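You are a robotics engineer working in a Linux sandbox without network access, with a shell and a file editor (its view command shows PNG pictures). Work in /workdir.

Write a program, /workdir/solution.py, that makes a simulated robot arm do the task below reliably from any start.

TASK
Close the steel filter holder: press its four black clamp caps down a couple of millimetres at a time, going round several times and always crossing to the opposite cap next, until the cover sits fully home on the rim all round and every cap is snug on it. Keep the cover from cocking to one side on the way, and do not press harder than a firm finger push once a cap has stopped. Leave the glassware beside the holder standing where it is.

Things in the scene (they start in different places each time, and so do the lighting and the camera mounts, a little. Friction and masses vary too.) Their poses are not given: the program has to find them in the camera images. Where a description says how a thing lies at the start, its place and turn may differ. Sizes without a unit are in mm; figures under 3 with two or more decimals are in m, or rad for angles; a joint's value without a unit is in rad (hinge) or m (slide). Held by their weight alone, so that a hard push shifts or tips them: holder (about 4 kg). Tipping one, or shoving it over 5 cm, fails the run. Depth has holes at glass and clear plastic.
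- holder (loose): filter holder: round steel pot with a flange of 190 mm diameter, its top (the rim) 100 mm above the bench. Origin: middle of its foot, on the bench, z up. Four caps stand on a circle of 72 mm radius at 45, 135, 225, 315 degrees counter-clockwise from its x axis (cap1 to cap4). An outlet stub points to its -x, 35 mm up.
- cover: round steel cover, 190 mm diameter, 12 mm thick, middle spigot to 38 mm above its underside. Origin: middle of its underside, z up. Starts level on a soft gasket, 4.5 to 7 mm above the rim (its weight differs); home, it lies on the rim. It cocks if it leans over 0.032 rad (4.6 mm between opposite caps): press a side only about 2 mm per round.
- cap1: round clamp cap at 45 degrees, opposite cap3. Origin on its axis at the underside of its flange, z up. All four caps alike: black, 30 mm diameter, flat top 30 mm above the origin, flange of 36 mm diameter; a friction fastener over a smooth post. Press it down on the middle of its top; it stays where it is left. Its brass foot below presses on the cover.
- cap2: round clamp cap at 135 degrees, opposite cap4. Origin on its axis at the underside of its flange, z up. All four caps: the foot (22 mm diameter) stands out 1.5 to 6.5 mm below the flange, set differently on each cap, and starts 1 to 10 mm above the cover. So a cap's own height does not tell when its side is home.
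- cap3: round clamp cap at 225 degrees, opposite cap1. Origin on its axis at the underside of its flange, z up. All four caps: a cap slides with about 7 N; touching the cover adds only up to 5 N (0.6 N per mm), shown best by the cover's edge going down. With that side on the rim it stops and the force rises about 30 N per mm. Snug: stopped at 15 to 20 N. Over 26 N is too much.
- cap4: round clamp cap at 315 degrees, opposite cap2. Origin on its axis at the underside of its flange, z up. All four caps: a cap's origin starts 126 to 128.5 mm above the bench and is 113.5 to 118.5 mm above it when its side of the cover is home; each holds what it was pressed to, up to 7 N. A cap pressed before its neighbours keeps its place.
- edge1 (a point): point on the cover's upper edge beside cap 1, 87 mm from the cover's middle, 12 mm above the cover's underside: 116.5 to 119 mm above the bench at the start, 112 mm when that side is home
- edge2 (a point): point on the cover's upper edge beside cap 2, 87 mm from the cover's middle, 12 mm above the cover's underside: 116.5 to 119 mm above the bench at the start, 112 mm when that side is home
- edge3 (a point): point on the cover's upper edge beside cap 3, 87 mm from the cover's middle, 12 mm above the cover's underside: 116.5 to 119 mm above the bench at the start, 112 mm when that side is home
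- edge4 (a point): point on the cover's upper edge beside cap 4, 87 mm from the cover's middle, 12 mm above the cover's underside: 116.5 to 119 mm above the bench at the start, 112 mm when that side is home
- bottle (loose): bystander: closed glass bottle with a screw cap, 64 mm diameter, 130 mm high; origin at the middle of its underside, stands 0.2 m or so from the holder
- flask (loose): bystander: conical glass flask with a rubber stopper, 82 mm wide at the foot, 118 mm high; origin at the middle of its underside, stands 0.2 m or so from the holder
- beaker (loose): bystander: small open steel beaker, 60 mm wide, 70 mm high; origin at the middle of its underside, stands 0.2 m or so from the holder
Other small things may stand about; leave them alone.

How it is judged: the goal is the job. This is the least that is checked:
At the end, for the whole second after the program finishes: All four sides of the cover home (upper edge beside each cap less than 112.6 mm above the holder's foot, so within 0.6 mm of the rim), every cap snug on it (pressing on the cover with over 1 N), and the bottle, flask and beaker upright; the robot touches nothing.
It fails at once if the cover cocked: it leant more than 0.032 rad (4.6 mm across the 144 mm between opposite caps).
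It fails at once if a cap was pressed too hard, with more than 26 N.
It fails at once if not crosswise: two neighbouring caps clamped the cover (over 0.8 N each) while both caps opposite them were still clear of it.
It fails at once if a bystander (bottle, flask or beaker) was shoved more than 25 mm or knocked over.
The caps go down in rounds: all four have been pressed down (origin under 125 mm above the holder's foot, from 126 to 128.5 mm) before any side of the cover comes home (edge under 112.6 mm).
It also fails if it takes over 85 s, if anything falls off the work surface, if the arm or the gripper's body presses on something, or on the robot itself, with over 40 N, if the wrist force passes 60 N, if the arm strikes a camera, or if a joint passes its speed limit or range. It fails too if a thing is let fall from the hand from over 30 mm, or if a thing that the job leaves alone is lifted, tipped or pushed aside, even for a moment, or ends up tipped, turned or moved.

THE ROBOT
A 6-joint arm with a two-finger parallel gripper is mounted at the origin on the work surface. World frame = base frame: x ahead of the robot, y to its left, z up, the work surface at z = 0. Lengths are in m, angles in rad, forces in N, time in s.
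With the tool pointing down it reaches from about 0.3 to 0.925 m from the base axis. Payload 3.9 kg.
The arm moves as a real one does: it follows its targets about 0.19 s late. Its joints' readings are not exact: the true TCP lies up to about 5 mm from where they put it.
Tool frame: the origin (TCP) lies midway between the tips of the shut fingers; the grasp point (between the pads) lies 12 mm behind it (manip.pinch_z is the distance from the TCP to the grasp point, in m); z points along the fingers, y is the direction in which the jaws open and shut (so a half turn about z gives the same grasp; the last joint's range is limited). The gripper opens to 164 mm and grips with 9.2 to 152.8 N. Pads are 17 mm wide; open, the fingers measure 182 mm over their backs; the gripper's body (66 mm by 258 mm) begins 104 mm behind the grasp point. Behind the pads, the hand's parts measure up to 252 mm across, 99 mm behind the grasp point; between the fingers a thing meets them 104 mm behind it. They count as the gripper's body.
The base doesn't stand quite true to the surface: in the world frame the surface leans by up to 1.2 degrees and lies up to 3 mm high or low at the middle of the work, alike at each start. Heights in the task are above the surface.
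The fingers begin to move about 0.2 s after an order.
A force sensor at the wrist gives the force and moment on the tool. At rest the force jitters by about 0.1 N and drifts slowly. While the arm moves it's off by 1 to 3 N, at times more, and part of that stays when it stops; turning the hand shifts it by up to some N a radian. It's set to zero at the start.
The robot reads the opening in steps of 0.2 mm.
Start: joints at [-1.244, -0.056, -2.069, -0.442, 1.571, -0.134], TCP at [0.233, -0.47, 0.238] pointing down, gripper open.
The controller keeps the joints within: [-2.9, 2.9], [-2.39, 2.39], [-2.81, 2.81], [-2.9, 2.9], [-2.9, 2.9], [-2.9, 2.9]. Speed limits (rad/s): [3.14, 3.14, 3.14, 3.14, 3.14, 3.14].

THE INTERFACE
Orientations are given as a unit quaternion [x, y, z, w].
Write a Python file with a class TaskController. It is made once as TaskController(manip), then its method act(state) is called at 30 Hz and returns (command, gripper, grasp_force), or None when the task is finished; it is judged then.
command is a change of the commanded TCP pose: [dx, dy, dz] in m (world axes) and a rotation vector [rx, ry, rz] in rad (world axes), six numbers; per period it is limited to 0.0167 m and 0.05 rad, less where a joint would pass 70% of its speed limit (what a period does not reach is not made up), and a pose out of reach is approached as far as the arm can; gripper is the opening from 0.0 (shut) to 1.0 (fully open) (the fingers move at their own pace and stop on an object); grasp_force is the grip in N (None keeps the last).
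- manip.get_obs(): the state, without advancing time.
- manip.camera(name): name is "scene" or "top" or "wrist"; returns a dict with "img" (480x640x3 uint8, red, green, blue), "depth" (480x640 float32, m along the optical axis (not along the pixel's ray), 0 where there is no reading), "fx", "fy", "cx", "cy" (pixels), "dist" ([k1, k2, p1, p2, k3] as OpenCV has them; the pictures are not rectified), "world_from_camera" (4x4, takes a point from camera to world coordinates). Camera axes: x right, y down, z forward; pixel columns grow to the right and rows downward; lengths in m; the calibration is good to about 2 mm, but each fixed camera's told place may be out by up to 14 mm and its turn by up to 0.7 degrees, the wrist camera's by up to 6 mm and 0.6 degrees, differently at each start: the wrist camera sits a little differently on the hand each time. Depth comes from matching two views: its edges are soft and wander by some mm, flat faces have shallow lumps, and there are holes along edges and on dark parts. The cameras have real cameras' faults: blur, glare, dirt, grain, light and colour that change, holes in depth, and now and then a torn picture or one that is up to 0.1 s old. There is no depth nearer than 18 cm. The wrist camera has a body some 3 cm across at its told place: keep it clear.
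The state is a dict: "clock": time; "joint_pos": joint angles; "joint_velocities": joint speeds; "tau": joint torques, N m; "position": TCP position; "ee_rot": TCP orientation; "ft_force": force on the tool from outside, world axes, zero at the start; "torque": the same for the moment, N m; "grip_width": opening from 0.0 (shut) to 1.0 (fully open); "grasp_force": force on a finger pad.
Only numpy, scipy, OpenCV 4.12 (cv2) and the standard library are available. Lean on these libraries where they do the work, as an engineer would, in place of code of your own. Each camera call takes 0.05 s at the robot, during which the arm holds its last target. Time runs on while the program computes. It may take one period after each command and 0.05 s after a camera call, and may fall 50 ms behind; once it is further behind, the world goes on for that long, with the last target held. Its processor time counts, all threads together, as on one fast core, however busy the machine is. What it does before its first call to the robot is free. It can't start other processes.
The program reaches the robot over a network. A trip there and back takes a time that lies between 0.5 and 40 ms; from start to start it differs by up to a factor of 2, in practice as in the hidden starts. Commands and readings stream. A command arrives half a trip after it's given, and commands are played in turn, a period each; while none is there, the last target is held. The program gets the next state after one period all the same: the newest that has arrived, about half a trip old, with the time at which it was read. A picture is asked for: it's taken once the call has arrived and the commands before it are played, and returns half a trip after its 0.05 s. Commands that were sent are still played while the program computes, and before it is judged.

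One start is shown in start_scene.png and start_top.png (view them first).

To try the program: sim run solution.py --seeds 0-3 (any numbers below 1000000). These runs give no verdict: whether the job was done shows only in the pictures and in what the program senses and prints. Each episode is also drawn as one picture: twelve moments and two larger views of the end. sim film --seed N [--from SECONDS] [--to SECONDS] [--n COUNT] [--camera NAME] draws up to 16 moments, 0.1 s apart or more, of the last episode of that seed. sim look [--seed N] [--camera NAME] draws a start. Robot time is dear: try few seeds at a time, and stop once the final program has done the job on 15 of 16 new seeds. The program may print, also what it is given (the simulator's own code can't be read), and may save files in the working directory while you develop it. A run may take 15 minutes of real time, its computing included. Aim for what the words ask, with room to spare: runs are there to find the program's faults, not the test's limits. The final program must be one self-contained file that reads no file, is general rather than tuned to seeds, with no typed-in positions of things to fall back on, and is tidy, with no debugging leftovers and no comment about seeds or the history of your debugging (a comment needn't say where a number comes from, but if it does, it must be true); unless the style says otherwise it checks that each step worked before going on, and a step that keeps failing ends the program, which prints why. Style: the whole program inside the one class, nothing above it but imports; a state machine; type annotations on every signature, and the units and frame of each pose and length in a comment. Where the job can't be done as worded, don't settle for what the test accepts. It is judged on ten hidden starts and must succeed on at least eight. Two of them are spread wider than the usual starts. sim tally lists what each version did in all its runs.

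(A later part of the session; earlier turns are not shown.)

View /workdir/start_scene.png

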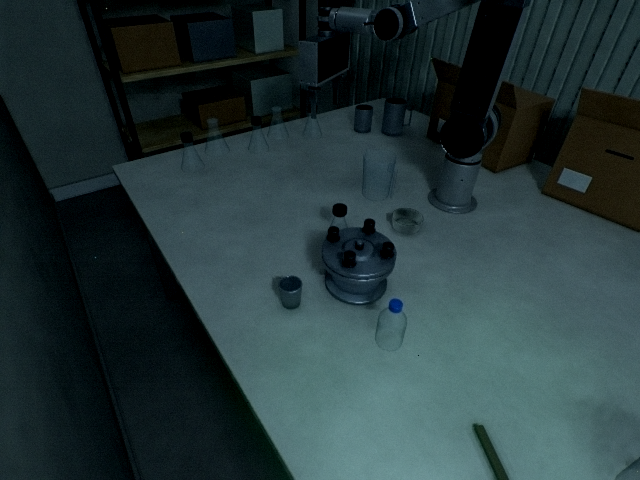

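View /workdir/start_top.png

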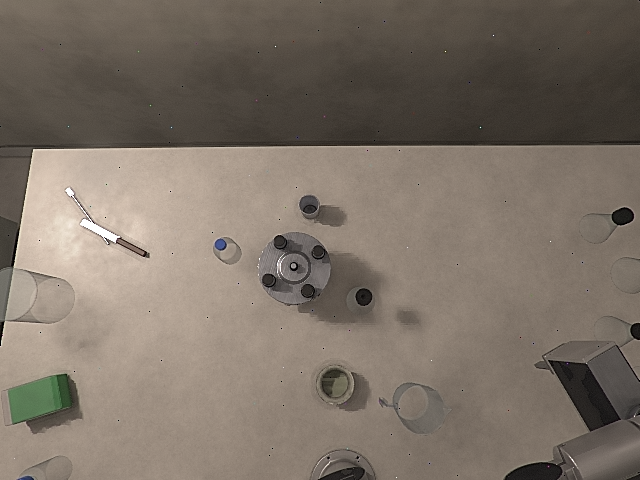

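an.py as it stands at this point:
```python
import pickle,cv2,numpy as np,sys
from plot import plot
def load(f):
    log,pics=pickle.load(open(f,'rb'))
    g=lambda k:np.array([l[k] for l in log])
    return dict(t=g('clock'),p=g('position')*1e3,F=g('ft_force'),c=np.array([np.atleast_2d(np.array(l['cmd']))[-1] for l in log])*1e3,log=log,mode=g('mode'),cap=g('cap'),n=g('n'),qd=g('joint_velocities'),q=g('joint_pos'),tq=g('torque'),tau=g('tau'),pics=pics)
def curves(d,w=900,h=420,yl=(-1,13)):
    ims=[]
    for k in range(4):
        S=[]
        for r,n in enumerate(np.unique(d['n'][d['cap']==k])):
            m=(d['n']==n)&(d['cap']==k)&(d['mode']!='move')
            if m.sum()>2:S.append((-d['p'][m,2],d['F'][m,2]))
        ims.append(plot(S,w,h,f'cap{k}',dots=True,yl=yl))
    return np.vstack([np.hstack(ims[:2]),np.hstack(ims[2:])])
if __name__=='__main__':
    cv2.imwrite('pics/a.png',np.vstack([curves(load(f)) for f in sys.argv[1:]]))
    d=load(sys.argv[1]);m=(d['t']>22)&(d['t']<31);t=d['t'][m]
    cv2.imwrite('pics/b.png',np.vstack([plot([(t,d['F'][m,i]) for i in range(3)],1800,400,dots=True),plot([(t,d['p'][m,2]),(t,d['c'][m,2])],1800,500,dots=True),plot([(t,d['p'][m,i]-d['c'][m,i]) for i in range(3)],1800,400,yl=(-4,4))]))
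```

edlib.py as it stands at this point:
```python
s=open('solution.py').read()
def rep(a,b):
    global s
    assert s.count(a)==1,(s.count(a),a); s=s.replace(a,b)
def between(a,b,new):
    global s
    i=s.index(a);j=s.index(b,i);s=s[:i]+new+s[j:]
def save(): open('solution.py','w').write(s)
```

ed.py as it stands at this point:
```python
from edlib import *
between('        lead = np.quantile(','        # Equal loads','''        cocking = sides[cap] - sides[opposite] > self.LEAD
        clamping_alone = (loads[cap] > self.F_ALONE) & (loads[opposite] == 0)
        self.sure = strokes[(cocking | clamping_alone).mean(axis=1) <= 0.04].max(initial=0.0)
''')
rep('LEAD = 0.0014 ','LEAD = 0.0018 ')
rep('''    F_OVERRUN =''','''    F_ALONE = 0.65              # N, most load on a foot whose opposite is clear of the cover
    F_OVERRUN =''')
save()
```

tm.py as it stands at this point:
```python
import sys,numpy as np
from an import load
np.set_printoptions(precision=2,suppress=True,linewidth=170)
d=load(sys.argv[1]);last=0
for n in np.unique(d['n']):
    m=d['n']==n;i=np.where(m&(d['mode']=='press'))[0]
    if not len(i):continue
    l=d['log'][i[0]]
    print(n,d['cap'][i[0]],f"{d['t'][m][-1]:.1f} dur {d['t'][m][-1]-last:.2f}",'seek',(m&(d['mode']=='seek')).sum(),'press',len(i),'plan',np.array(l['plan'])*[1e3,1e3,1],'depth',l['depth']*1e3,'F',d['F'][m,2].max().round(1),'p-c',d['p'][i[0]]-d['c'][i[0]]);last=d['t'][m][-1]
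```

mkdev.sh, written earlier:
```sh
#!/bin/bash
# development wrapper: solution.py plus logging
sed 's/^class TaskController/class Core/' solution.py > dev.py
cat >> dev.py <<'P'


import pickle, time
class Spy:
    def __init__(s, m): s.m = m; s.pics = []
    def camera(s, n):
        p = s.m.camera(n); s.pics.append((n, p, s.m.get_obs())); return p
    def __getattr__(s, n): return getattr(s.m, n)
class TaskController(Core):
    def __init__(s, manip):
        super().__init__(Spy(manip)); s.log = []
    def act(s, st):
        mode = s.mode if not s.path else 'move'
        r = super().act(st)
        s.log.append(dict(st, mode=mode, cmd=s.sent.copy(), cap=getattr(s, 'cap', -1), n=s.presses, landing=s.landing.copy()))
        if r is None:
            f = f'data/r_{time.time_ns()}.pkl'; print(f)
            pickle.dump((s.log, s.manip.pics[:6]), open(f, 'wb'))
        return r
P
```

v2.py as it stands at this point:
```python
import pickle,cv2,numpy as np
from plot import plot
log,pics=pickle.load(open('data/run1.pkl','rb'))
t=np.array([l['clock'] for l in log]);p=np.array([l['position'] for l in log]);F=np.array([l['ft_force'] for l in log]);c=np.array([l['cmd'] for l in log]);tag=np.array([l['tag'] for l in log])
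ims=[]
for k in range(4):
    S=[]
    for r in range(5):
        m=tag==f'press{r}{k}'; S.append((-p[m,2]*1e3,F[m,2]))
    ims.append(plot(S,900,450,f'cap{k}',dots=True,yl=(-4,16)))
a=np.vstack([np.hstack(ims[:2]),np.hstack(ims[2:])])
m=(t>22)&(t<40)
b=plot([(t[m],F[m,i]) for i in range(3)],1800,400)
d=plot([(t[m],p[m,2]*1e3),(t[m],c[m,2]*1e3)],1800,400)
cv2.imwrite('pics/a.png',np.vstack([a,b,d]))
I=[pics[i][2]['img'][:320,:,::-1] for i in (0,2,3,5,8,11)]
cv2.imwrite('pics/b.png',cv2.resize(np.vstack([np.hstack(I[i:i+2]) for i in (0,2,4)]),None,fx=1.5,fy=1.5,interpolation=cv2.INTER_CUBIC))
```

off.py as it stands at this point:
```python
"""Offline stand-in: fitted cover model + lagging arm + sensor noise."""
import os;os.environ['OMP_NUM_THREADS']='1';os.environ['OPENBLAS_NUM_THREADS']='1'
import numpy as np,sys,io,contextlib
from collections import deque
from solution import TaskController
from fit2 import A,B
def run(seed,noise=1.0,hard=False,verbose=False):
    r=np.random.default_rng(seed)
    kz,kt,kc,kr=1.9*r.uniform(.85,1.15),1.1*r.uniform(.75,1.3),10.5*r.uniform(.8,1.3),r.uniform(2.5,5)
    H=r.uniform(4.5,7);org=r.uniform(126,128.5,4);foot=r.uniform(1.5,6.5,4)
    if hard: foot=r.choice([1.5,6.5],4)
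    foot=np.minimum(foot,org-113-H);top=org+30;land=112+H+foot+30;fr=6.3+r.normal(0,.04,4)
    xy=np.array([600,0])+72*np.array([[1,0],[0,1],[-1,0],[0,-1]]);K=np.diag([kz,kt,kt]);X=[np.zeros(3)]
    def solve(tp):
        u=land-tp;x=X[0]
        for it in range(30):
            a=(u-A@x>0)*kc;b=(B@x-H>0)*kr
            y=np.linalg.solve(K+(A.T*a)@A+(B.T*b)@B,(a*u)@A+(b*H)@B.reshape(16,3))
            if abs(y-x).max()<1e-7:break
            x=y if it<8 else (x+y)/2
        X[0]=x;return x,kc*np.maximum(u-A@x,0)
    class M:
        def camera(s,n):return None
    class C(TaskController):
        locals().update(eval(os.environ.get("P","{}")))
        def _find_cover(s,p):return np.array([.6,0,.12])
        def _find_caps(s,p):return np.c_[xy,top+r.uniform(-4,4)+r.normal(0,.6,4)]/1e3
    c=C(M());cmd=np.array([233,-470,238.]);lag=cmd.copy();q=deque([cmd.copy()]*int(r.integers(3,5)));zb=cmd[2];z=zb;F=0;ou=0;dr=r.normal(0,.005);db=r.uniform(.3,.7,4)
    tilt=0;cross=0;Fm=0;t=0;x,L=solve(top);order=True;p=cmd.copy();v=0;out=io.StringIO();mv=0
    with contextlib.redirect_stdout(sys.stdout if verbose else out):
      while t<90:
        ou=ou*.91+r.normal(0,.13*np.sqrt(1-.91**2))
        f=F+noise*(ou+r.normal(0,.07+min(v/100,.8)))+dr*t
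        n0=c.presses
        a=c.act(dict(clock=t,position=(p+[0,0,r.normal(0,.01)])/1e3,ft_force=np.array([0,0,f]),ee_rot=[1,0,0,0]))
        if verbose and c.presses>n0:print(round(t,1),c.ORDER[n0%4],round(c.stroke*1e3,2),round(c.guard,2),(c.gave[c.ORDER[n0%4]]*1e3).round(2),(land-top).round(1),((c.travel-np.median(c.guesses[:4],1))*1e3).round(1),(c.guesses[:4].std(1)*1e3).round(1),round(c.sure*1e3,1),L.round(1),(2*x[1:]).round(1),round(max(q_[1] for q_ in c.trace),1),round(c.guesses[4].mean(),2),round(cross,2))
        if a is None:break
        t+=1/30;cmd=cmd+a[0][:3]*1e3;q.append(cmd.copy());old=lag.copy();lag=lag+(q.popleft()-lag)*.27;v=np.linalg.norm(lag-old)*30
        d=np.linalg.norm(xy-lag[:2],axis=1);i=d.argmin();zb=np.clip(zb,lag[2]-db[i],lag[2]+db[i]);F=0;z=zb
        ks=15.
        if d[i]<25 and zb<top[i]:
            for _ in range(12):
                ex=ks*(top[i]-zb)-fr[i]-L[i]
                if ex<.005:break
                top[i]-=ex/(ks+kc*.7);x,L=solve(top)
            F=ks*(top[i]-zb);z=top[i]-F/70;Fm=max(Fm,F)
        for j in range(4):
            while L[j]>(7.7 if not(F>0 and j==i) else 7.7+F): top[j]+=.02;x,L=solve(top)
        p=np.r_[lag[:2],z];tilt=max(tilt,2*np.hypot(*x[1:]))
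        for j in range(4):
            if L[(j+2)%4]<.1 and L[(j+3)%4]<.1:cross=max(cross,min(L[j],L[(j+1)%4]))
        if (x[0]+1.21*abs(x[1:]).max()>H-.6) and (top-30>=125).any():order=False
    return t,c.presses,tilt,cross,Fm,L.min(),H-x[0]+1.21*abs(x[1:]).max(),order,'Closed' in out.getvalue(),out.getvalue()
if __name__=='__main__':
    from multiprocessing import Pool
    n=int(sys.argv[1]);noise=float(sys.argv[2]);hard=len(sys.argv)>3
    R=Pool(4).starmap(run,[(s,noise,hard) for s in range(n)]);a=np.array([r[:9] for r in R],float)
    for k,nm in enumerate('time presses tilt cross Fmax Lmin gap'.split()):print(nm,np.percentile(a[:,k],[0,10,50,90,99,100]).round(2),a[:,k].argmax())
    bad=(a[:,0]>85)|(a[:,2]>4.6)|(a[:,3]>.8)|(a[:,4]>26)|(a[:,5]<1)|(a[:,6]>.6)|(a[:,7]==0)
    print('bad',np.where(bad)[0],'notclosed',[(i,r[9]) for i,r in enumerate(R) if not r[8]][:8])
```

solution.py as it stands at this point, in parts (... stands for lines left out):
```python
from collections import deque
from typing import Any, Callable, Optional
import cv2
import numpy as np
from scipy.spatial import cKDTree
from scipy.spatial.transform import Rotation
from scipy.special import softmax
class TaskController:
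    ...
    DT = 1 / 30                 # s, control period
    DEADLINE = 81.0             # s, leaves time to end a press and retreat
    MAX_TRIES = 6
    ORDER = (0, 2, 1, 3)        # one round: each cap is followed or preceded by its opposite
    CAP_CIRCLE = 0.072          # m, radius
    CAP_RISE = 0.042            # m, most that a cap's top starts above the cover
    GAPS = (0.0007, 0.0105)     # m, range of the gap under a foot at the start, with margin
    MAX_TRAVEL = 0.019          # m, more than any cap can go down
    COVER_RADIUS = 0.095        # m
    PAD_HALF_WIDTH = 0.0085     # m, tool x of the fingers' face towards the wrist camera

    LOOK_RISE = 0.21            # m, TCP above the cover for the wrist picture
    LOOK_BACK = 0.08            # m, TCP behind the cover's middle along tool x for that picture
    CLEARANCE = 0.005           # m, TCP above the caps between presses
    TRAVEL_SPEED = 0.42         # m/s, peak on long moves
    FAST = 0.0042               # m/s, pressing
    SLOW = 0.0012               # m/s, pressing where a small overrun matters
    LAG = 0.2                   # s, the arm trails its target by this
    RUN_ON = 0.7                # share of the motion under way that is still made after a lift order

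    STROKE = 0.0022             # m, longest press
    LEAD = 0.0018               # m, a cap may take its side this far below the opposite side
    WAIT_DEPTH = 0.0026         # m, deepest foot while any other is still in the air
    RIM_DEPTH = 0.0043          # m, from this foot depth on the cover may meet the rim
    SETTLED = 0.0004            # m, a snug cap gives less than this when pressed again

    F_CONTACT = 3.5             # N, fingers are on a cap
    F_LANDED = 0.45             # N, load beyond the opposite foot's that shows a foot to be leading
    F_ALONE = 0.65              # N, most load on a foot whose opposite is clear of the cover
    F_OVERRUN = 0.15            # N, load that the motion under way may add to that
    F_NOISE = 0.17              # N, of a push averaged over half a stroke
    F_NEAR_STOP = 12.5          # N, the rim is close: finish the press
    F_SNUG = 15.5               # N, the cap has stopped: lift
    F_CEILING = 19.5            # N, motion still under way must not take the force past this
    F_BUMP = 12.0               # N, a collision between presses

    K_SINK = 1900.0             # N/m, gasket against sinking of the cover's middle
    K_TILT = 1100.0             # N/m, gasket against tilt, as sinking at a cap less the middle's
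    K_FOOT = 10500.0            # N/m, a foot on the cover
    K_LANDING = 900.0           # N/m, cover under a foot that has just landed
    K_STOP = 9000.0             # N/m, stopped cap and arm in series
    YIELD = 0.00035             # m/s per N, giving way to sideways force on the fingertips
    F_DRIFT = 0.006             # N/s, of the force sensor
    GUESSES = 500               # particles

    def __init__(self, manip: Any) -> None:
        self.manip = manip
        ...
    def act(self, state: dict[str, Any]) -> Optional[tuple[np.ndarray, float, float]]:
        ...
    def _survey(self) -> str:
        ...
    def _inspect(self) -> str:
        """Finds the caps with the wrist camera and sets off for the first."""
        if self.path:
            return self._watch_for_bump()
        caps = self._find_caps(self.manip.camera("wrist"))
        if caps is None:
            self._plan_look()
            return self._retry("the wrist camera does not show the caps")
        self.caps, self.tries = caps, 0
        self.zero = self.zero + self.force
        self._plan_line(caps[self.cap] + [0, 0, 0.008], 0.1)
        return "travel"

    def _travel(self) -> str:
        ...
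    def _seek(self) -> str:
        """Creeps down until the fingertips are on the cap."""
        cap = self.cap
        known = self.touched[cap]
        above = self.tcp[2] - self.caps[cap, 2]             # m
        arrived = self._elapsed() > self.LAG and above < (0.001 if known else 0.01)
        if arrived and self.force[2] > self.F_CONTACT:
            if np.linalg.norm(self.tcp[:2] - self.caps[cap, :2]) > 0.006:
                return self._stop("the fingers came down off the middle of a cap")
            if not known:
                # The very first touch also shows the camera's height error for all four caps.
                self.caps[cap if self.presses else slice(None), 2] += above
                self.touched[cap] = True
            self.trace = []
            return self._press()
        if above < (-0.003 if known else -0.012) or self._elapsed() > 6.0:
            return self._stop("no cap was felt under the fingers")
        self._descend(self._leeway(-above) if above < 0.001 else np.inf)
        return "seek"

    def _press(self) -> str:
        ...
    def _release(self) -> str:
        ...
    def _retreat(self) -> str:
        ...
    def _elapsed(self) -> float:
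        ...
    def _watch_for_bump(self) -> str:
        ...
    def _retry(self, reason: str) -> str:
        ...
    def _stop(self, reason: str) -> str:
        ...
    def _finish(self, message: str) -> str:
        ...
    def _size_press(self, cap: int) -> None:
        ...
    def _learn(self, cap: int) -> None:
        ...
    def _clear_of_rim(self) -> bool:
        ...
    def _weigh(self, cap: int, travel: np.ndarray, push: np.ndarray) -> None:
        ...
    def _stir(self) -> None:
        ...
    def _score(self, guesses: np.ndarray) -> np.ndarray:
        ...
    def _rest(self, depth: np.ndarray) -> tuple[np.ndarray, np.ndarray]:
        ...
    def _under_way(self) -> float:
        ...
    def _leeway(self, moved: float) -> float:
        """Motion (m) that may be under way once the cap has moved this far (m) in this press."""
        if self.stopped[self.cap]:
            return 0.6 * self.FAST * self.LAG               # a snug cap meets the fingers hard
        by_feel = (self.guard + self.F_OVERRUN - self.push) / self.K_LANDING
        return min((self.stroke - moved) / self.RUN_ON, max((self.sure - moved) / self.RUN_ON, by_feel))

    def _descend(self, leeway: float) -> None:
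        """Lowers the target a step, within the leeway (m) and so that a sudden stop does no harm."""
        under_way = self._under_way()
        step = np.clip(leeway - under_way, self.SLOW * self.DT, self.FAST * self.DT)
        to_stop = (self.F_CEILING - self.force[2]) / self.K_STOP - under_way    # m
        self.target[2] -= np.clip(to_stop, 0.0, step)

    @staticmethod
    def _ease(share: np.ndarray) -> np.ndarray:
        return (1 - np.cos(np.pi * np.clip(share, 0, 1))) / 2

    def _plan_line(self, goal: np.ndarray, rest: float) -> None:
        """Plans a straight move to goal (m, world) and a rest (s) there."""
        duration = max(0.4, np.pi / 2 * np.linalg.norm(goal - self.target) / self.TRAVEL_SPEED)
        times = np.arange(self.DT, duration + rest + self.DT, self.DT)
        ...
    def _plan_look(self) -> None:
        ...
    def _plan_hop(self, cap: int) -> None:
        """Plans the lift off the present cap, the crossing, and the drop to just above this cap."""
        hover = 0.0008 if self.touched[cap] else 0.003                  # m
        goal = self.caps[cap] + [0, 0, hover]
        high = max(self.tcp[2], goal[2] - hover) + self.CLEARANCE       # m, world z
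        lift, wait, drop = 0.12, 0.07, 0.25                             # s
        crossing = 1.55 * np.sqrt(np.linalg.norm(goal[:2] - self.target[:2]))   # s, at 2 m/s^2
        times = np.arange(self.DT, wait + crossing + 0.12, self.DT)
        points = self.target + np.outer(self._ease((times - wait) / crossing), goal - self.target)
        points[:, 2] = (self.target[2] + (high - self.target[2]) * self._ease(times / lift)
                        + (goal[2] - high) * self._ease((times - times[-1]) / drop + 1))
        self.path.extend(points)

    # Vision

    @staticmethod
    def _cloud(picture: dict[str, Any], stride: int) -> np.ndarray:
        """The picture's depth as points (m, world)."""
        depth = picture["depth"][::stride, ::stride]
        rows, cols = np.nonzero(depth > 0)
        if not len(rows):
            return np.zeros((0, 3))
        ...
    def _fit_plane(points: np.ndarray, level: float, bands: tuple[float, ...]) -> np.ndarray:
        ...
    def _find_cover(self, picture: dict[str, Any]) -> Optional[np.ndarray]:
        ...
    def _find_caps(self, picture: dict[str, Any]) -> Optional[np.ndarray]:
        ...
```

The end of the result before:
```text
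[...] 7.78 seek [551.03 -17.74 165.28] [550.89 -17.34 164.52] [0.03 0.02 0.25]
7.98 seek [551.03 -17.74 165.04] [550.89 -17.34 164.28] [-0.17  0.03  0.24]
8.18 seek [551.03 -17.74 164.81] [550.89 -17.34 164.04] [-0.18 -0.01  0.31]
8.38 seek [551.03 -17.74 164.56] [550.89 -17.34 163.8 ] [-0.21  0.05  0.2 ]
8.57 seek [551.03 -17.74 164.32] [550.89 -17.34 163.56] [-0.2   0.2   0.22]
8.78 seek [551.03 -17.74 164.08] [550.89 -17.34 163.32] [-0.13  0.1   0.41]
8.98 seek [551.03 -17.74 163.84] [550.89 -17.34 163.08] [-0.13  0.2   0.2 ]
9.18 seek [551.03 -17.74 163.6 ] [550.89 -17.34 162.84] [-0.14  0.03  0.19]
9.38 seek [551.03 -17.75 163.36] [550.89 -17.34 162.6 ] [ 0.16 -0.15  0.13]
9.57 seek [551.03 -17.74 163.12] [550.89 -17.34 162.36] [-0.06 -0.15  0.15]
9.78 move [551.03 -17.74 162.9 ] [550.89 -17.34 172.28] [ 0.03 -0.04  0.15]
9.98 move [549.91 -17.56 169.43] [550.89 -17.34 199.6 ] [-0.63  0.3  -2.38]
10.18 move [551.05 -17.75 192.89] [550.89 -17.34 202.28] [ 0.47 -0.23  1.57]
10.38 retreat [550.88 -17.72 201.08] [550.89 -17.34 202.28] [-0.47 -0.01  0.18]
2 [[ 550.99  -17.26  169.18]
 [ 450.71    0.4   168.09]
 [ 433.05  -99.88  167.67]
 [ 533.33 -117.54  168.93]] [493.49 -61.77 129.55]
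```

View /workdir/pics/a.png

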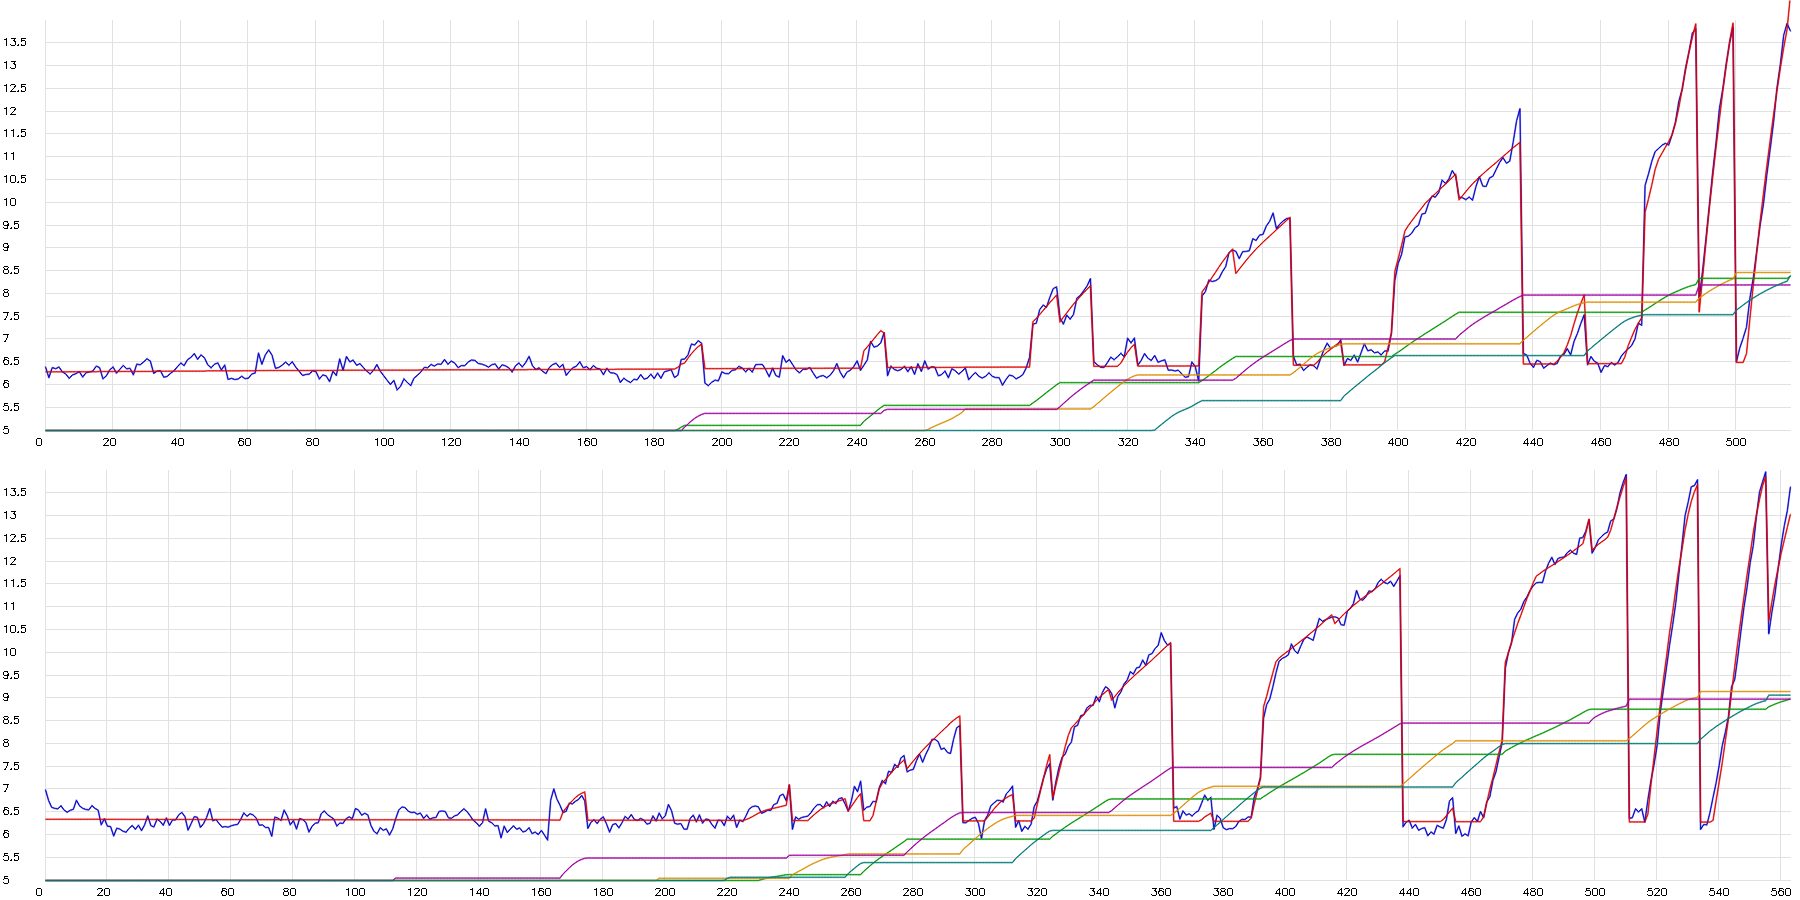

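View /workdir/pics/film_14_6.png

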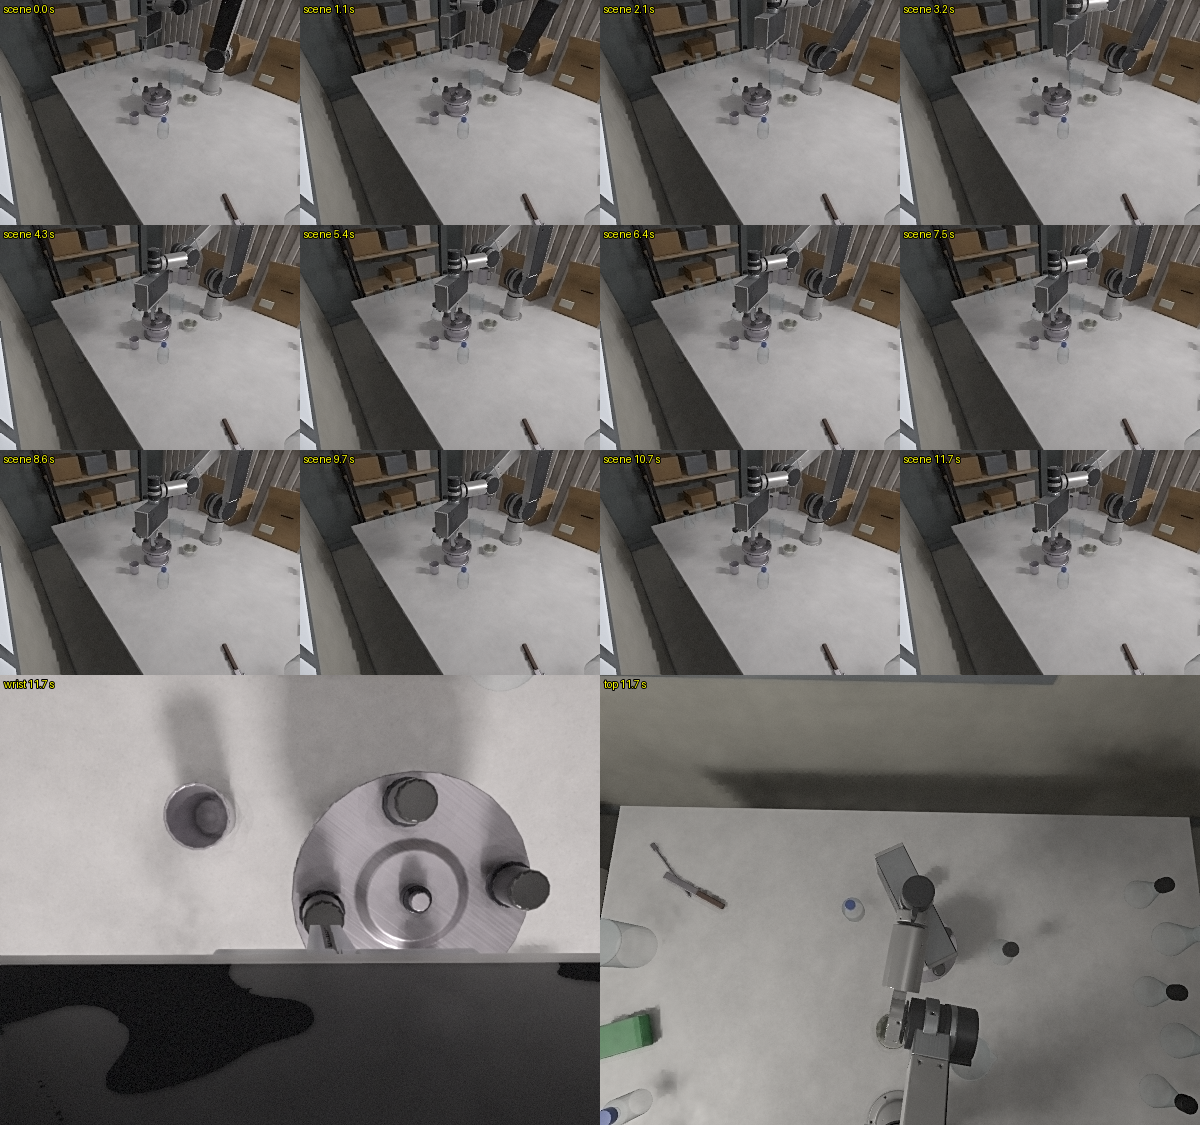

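```bash
cd /workdir; cat > zc.py <<'E'
import glob,sys
from an import *
from solution import TaskController as T
from scipy.spatial.transform import Rotation as R
np.set_printoptions(precision=1,suppress=True,linewidth=170)
for f in sorted(glob.glob('old/r_*')+glob.glob('data/r_*')):
    log,pics=pickle.load(open(f,'rb'))
    t=T(None);t.cover=t._find_cover(pics[0][1]);t.state=pics[-1][2];t.tcp=t.state['position'];caps=t._find_caps(pics[-1][1])*1e3
    p=np.array([l['position'] for l in log])*1e3;F=np.array([l['ft_force'][2] for l in log]);e=[]
    for c in caps:
        m=(np.linalg.norm(p[:,:2]-c[:2],axis=1)<5)&(F>5); e.append(p[m,2][0]-c[2] if m.any() else np.nan)
    tool=(t._cloud(pics[-1][1],1)-t.tcp)@R.from_quat(t.state['ee_rot']).as_matrix()*1e3
    q=tool[(np.hypot(tool[:,0],tool[:,1])<25)&(abs(tool[:,2])<60)]
    print(len(pics),'touch-cam',np.array(e),'tip z pct',np.percentile(q[:,2],[50,90,95,98]),'x',np.median(q[:,0]).round(1),'caps z',caps[:,2], 'r',np.linalg.norm(caps.mean(0)[:2]).round())
E
python3 zc.py
```

```text
2 touch-cam [nan nan nan nan] tip z pct [-31.4 -13.2  -6.4   0.8] x 6.5 caps z [169.2 168.1 167.7 168.9] r 495.0
2 touch-cam [1.9 2.6 2.5 2.1] tip z pct [-17.   -0.7   7.4  19.4] x 10.9 caps z [158.8 158.  159.1 160.6] r 529.0
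2 touch-cam [1.4 1.2 2.  2.1] tip z pct [-23.8  -6.9   0.7  14.7] x 5.7 caps z [156.9 157.5 158.3 157.5] r 628.0
2 touch-cam [-2.  -2.1 -0.9 -0.7] tip z pct [-28.4  -9.6  -4.3   5.5] x 4.8 caps z [161.3 161.1 160.5 161.2] r 555.0
2 touch-cam [2.6 3.1 3.1 3. ] tip z pct [-28.2  -7.3  -0.   14.1] x 2.5 caps z [158.4 158.2 160.1 160.9] r 595.0
```

```bash
cd /workdir; cat > ed.py <<'E'
from edlib import *
rep('self._descend(self._leeway(-above) if above < 0.001 else np.inf)','''if self.touched.any():
            self._descend(self._leeway(0.0) + max(above, 0.0))
        else:
            self._descend(self.SEARCH * self.LAG)''')
rep('''    FAST = 0.0042 ''','''    SEARCH = 0.01               # m/s, going down to the first cap
    FAST = 0.0045 ''')
rep('''    CLEARANCE =''','''    HEIGHT_DOUBT = 0.012        # m, most that the wrist camera's cap heights are out
    CLEARANCE =''')
rep('caps[self.cap] + [0, 0, 0.008], 0.1)','caps[self.cap] + [0, 0, self.HEIGHT_DOUBT], 0.1)')
rep('(0.001 if known else 0.01)','(0.001 if known else self.HEIGHT_DOUBT)')
rep('(-0.003 if known else -0.012)','(-0.003 if known else -self.HEIGHT_DOUBT)')
between('        if self.stopped[self.cap]:\n            return 0.6','    def _descend','''        by_feel = (self.guard + self.F_OVERRUN - self.push) / self.K_LANDING
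        leeway = min((self.stroke - moved) / self.RUN_ON, max((self.sure - moved) / self.RUN_ON, by_feel))
        return float(np.clip(leeway, self.SLOW * self.LAG, self.FAST * self.LAG))

''')
between('        under_way = self._under_way()\n        step','    @staticmethod\n    def _ease','''        under_way = self._under_way()
        step = np.clip(leeway - under_way, self.SLOW * self.DT, leeway / self.LAG * self.DT)
        to_stop = (self.F_CEILING - self.force[2]) / self.K_STOP - under_way    # m
        self.target[2] -= np.clip(to_stop, 0.0, step)

''')
rep('RUN_ON = 0.7 ','RUN_ON = 0.55')
rep('K_STOP = 9000.0','K_STOP = 6500.0')
rep('K_LANDING = 900.0','K_LANDING = 800.0')
rep('F_SNUG = 15.5','F_SNUG = 15.3')
rep('0.0008 if self.touched[cap] else 0.003  ','0.0006 if self.touched[cap] else 0.002  ')
rep('''                        + (goal[2] - high) * self._ease((times - times[-1]) / drop + 1))
''','''                        + (goal[2] - high) * self._ease((times - times[-1]) / drop + 1))
        # Aiming a little ahead along the crossing makes the arm settle sooner.
        points[1:-1, :2] += 0.08 * (points[2:, :2] - points[:-2, :2]) / (2 * self.DT)
''')
save()
E
python3 ed.py; ./mkdev.sh; mv data/r_* old/; sed -i 's/deque(\[cmd.copy()\]\*int(r.integers(3,5)))/deque([cmd.copy()]*int(r.integers(2,4)))/; s/db=r.uniform(.3,.7,4)/db=r.uniform(.6,1.1,4)/; s/ks=15\./ks=10./' off.py; python3 off.py 200 1; sim run dev.py --seeds 6-7; python3 audit.py data/r_*; python3 tm.py $(ls data/r_* | tail -1); python3 - <<'E'
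from an import *
import glob
d=load(sorted(glob.glob('data/r_*'))[-1]);m=(d['t']>18)&(d['t']<26);t=d['t'][m]
e=d['p']-np.array([np.median(d['p'][(d['cap']==k)&(d['mode']=='press')],0) for k in range(4)])[d['cap']]
cv2.imwrite('pics/b.png',np.vstack([plot([(t,d['F'][m,i]) for i in range(3)],1800,400,dots=True),plot([(t,d['p'][m,2]),(t,d['c'][m,2])],1800,500,dots=True),plot([(t,e[m,i]) for i in range(2)],1800,300,yl=(-5,5))]))
print(abs(np.diff(d['c'],axis=0)).max(0),np.linalg.norm(np.diff(d['c'],axis=0),axis=1).max())
E
```

View /workdir/pics/b.png

```text
time [45.67 53.93 59.92 64.8  67.38 69.77] 75
presses [25. 31. 33. 36. 37. 38.] 104
tilt [1.14 1.38 1.66 2.03 2.29 2.38] 149
cross [0.   0.   0.22 0.53 0.67 0.71] 42
Fmax [15.88 16.36 17.04 17.67 18.35 18.46] 14
Lmin [6.94 7.17 7.33 7.45 7.52 7.54] 178
gap [-0.49 -0.39 -0.3  -0.24 -0.21 -0.2 ] 176
bad [] notclosed []
seed 6: ran (61.02 s)
  peaks (forces smoothed over 0.04 s; joint_speed as a share of its limit): {'wrist_N': 23.51, 'joint_speed': 0.34}
  printed:
    Closed after 36 presses: all four caps are on their stops and last gave at most 0.25 mm.
    data/r_1799224650157205605.pkl
seed 7: ran (68.08 s)
  peaks (forces smoothed over 0.04 s; joint_speed as a share of its limit): {'wrist_N': 20.76, 'joint_speed': 0.32}
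  printed:
    Closed after 37 presses: all four caps are on their stops and last gave at most 0.15 mm.
    data/r_1799224663012287182.pkl
seed 6 drawn, picture: /workdir/pics/film_16_6.png
seed 7 drawn, picture: /workdir/pics/film_16_7.png
2 run
data/r_1799224650157205605.pkl T=59.7 n=36 tilt=1.26mm cross=0.00N rms=0.20 |F|max=24.3 last4 [17.64 20.27 20.07 16.39] gave [0.25 0.21 0.25 0.07] maxstroke 2.18
    fit fr,kz,kt,kc,kr,H,drift [ 6.42  1.85  1.02 11.23  6.02  5.34 -0.23] depth@end [6.66 6.78 6.9  6.61] travel [13.25 15.64 13.94 12.91]
    strokes [2.1 2.2 2.1 2.1 2.1 2.1 2.1 2.1 2.1 2.1 2.1 2.1 1.1 1.5 2.2 1.4 1.3 1.5 2.1 1.2 1.4 2.  2.1 1.3 2.  2.1 2.  2.  0.9 0.3 0.8 0.6 0.2 0.2 0.2 0.1]
data/r_1799224663012287182.pkl T=66.8 n=38 tilt=1.55mm cross=0.00N rms=0.19 |F|max=21.3 last4 [16.06 17.69 16.4  16.89] gave [0.14 0.   0.15 0.08] maxstroke 2.12
    fit fr,kz,kt,kc,kr,H,drift [ 6.36  1.83  1.54 10.96  2.82  6.9   0.03] depth@end [8.26 8.13 8.04 8.26] travel [13.27 13.98 11.71 14.01]
    strokes [2.1 1.9 2.  2.1 2.1 2.1 2.1 2.1 0.  1.1 0.7 2.  1.4 0.4 0.2 1.1 0.9 1.2 1.4 1.1 2.  1.6 1.9 1.9 2.  1.8 2.  1.6 2.  2.  1.4 2.1 1.3 0.9 0.1 0.  0.2 0.1]
0 0 6.6 dur 6.58 seek 49 press 16 plan [2.2 2.2 inf] depth [-6.17 -5.6  -5.56 -5.06] F 6.8 p-c [ 0.43 -0.36  2.39]
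1 2 8.1 dur 1.53 seek 11 press 12 plan [2.2 2.2 inf] depth [-4.05 -5.55 -5.36 -5.32] F 7.0 p-c [ 0.64 -0.31  2.62]
2 1 9.8 dur 1.70 seek 14 press 17 plan [2.2 2.2 inf] depth [-3.63 -5.58 -3.72 -5.57] F 6.7 p-c [ 0.89 -0.42  2.23]
3 3 11.4 dur 1.57 seek 12 press 12 plan [2.2 2.2 inf] depth [-3.29 -3.89 -3.51 -5.58] F 7.0 p-c [ 0.85 -0.03  2.83]
4 0 13.8 dur 2.37 seek 16 press 35 plan [2.2  0.   6.93] depth [-2.72 -3.46 -3.47 -3.68] F 6.6 p-c [ 0.78 -0.53  1.73]
5 2 15.6 dur 1.87 seek 12 press 21 plan [2.2  0.4  6.94] depth [-2.15 -3.65 -3.54 -4.13] F 6.7 p-c [ 0.61 -0.34  1.84]
6 1 17.4 dur 1.73 seek 14 press 18 plan [2.2  0.6  6.94] depth [-2.32 -3.91 -2.65 -3.8 ] F 6.7 p-c [ 1.06 -0.43  2.39]
7 3 19.2 dur 1.87 seek 11 press 22 plan [2.2 0.6 6.9] depth [-2.61 -2.73 -2.63 -3.5 ] F 7.0 p-c [0.73 0.01 2.38]
8 0 21.0 dur 1.77 seek 15 press 18 plan [2.2  0.2  6.88] depth [-2.74 -2.67 -2.54 -2.89] F 6.8 p-c [ 0.89 -0.55  1.98]
9 2 22.2 dur 1.23 seek 11 press 3 plan [2.2 0.8 6.9] depth [-0.13 -2.83 -2.67 -2.82] F 7.4 p-c [ 0.63 -0.32  2.12]
10 1 23.9 dur 1.67 seek 14 press 16 plan [2.2 0.8 6.9] depth [-0.28 -2.79  0.78 -2.85] F 6.8 p-c [ 1.   -0.46  2.31]
11 3 25.6 dur 1.77 seek 11 press 19 plan [2.2  0.8  6.82] depth [ 0.41 -1.56  0.89 -2.98] F 7.0 p-c [0.72 0.02 2.36]
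12 0 26.9 dur 1.30 seek 15 press 4 plan [2.2  0.4  6.87] depth [-0.64 -1.72  0.82  0.51] F 6.9 p-c [ 0.99 -0.56  2.22]
13 2 28.2 dur 1.23 seek 13 press 1 plan [1.86 0.   6.88] depth [ 0.77 -1.69  0.74  0.65] F 7.5 p-c [ 0.55 -0.37  0.38]
14 1 29.4 dur 1.27 seek 13 press 5 plan [2.2  0.6  6.86] depth [ 0.76 -1.67  1.16  0.49] F 7.2 p-c [ 0.81 -0.5   2.38]
15 3 31.2 dur 1.73 seek 12 press 17 plan [2.2  0.2  6.88] depth [ 0.63  1.18  1.14 -0.35] F 6.9 p-c [ 0.66 -0.03  1.93]
16 0 32.7 dur 1.53 seek 15 press 11 plan [2.2  1.4  6.98] depth [-0.41  1.16  1.08 -0.23] F 8.0 p-c [ 1.05 -0.56  2.47]
17 2 34.2 dur 1.50 seek 11 press 11 plan [1.56 1.8  8.04] depth [ 1.81  1.21  1.04 -0.35] F 8.8 p-c [ 0.68 -0.32  2.14]
18 1 35.5 dur 1.30 seek 13 press 6 plan [1.41 0.8  6.97] depth [ 1.78  1.19  2.49 -0.54] F 7.1 p-c [ 0.87 -0.49  2.37]
19 3 37.2 dur 1.70 seek 12 press 16 plan [2.2  2.2  7.32] depth [ 1.82  2.56  2.46 -0.9 ] F 8.5 p-c [0.74 0.   2.21]
20 0 39.0 dur 1.73 seek 15 press 17 plan [2.2  1.8  6.97] depth [1.82 2.53 2.46 2.53] F 9.3 p-c [ 1.05 -0.56  2.46]
21 2 40.7 dur 1.73 seek 11 press 18 plan [2.2  2.   9.56] depth [3.37 2.45 2.42 2.45] F 9.9 p-c [ 0.7  -0.33  2.21]
22 1 42.3 dur 1.63 seek 14 press 15 plan [2.2  1.4  7.04] depth [3.34 2.44 4.26 2.42] F 7.2 p-c [ 0.96 -0.46  2.3 ]
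23 3 44.1 dur 1.80 seek 11 press 20 plan [2.2  2.2  7.67] depth [3.36 4.34 4.28 2.42] F 10.0 p-c [0.74 0.01 2.38]
24 0 46.0 dur 1.83 seek 15 press 20 plan [2.2  2.   7.05] depth [3.36 4.36 4.27 4.42] F 10.3 p-c [ 1.05 -0.56  2.47]
25 2 47.8 dur 1.87 seek 11 press 22 plan [ 2.2   2.2  10.72] depth [5.14 4.36 4.28 4.43] F 11.6 p-c [ 0.73 -0.32  2.19]
26 1 49.5 dur 1.67 seek 14 press 16 plan [2.2  1.2  7.06] depth [5.16 4.37 6.3  4.45] F 7.3 p-c [ 0.99 -0.45  2.3 ]
27 3 51.3 dur 1.83 seek 12 press 20 plan [2.2  2.2  7.58] depth [5.16 6.01 6.3  4.43] F 11.9 p-c [ 0.75 -0.01  2.22]
28 0 53.4 dur 2.03 seek 15 press 26 plan [2.2  2.2  7.46] depth [5.16 6.01 6.32 6.4 ] F 12.2 p-c [ 1.05 -0.55  2.45]
29 2 55.1 dur 1.80 seek 11 press 20 plan [ 2.2   2.   12.74] depth [7.22 6.01 6.3  6.4 ] F 15.7 p-c [ 0.75 -0.33  2.22]
30 1 57.2 dur 2.07 seek 14 press 28 plan [2.2 2.2 inf] depth [7.22 6.01 7.66 6.4 ] F 15.8 p-c [ 0.99 -0.46  2.29]
31 3 59.1 dur 1.87 seek 11 press 21 plan [2.2 2.2 inf] depth [7.22 8.1  7.66 6.4 ] F 16.2 p-c [0.8  0.01 2.43]
32 0 60.9 dur 1.77 seek 15 press 19 plan [2.2 2.2 inf] depth [7.22 8.1  7.66 7.72] F 16.1 p-c [ 1.03 -0.56  2.43]
33 2 62.1 dur 1.27 seek 11 press 3 plan [2.2 2.2 inf] depth [8.12 8.1  7.66 7.72] F 16.1 p-c [ 0.92 -0.3   2.35]
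34 1 63.2 dur 1.10 seek 12 press 2 plan [2.2 2.2 inf] depth [8.12 8.1  7.8  7.72] F 17.7 p-c [ 1.05 -0.5   2.94]
35 3 64.6 dur 1.37 seek 11 press 6 plan [2.2 2.2 inf] depth [8.12 8.11 7.8  7.72] F 16.4 p-c [0.94 0.02 2.58]
36 0 66.0 dur 1.43 seek 13 press 11 plan [2.2 2.2 inf] depth [8.12 8.11 7.8  7.88] F 16.9 p-c [ 1.07 -0.62  2.53]
[12.75379693 12.75262969 11.38316889] 13.997649978010713
```

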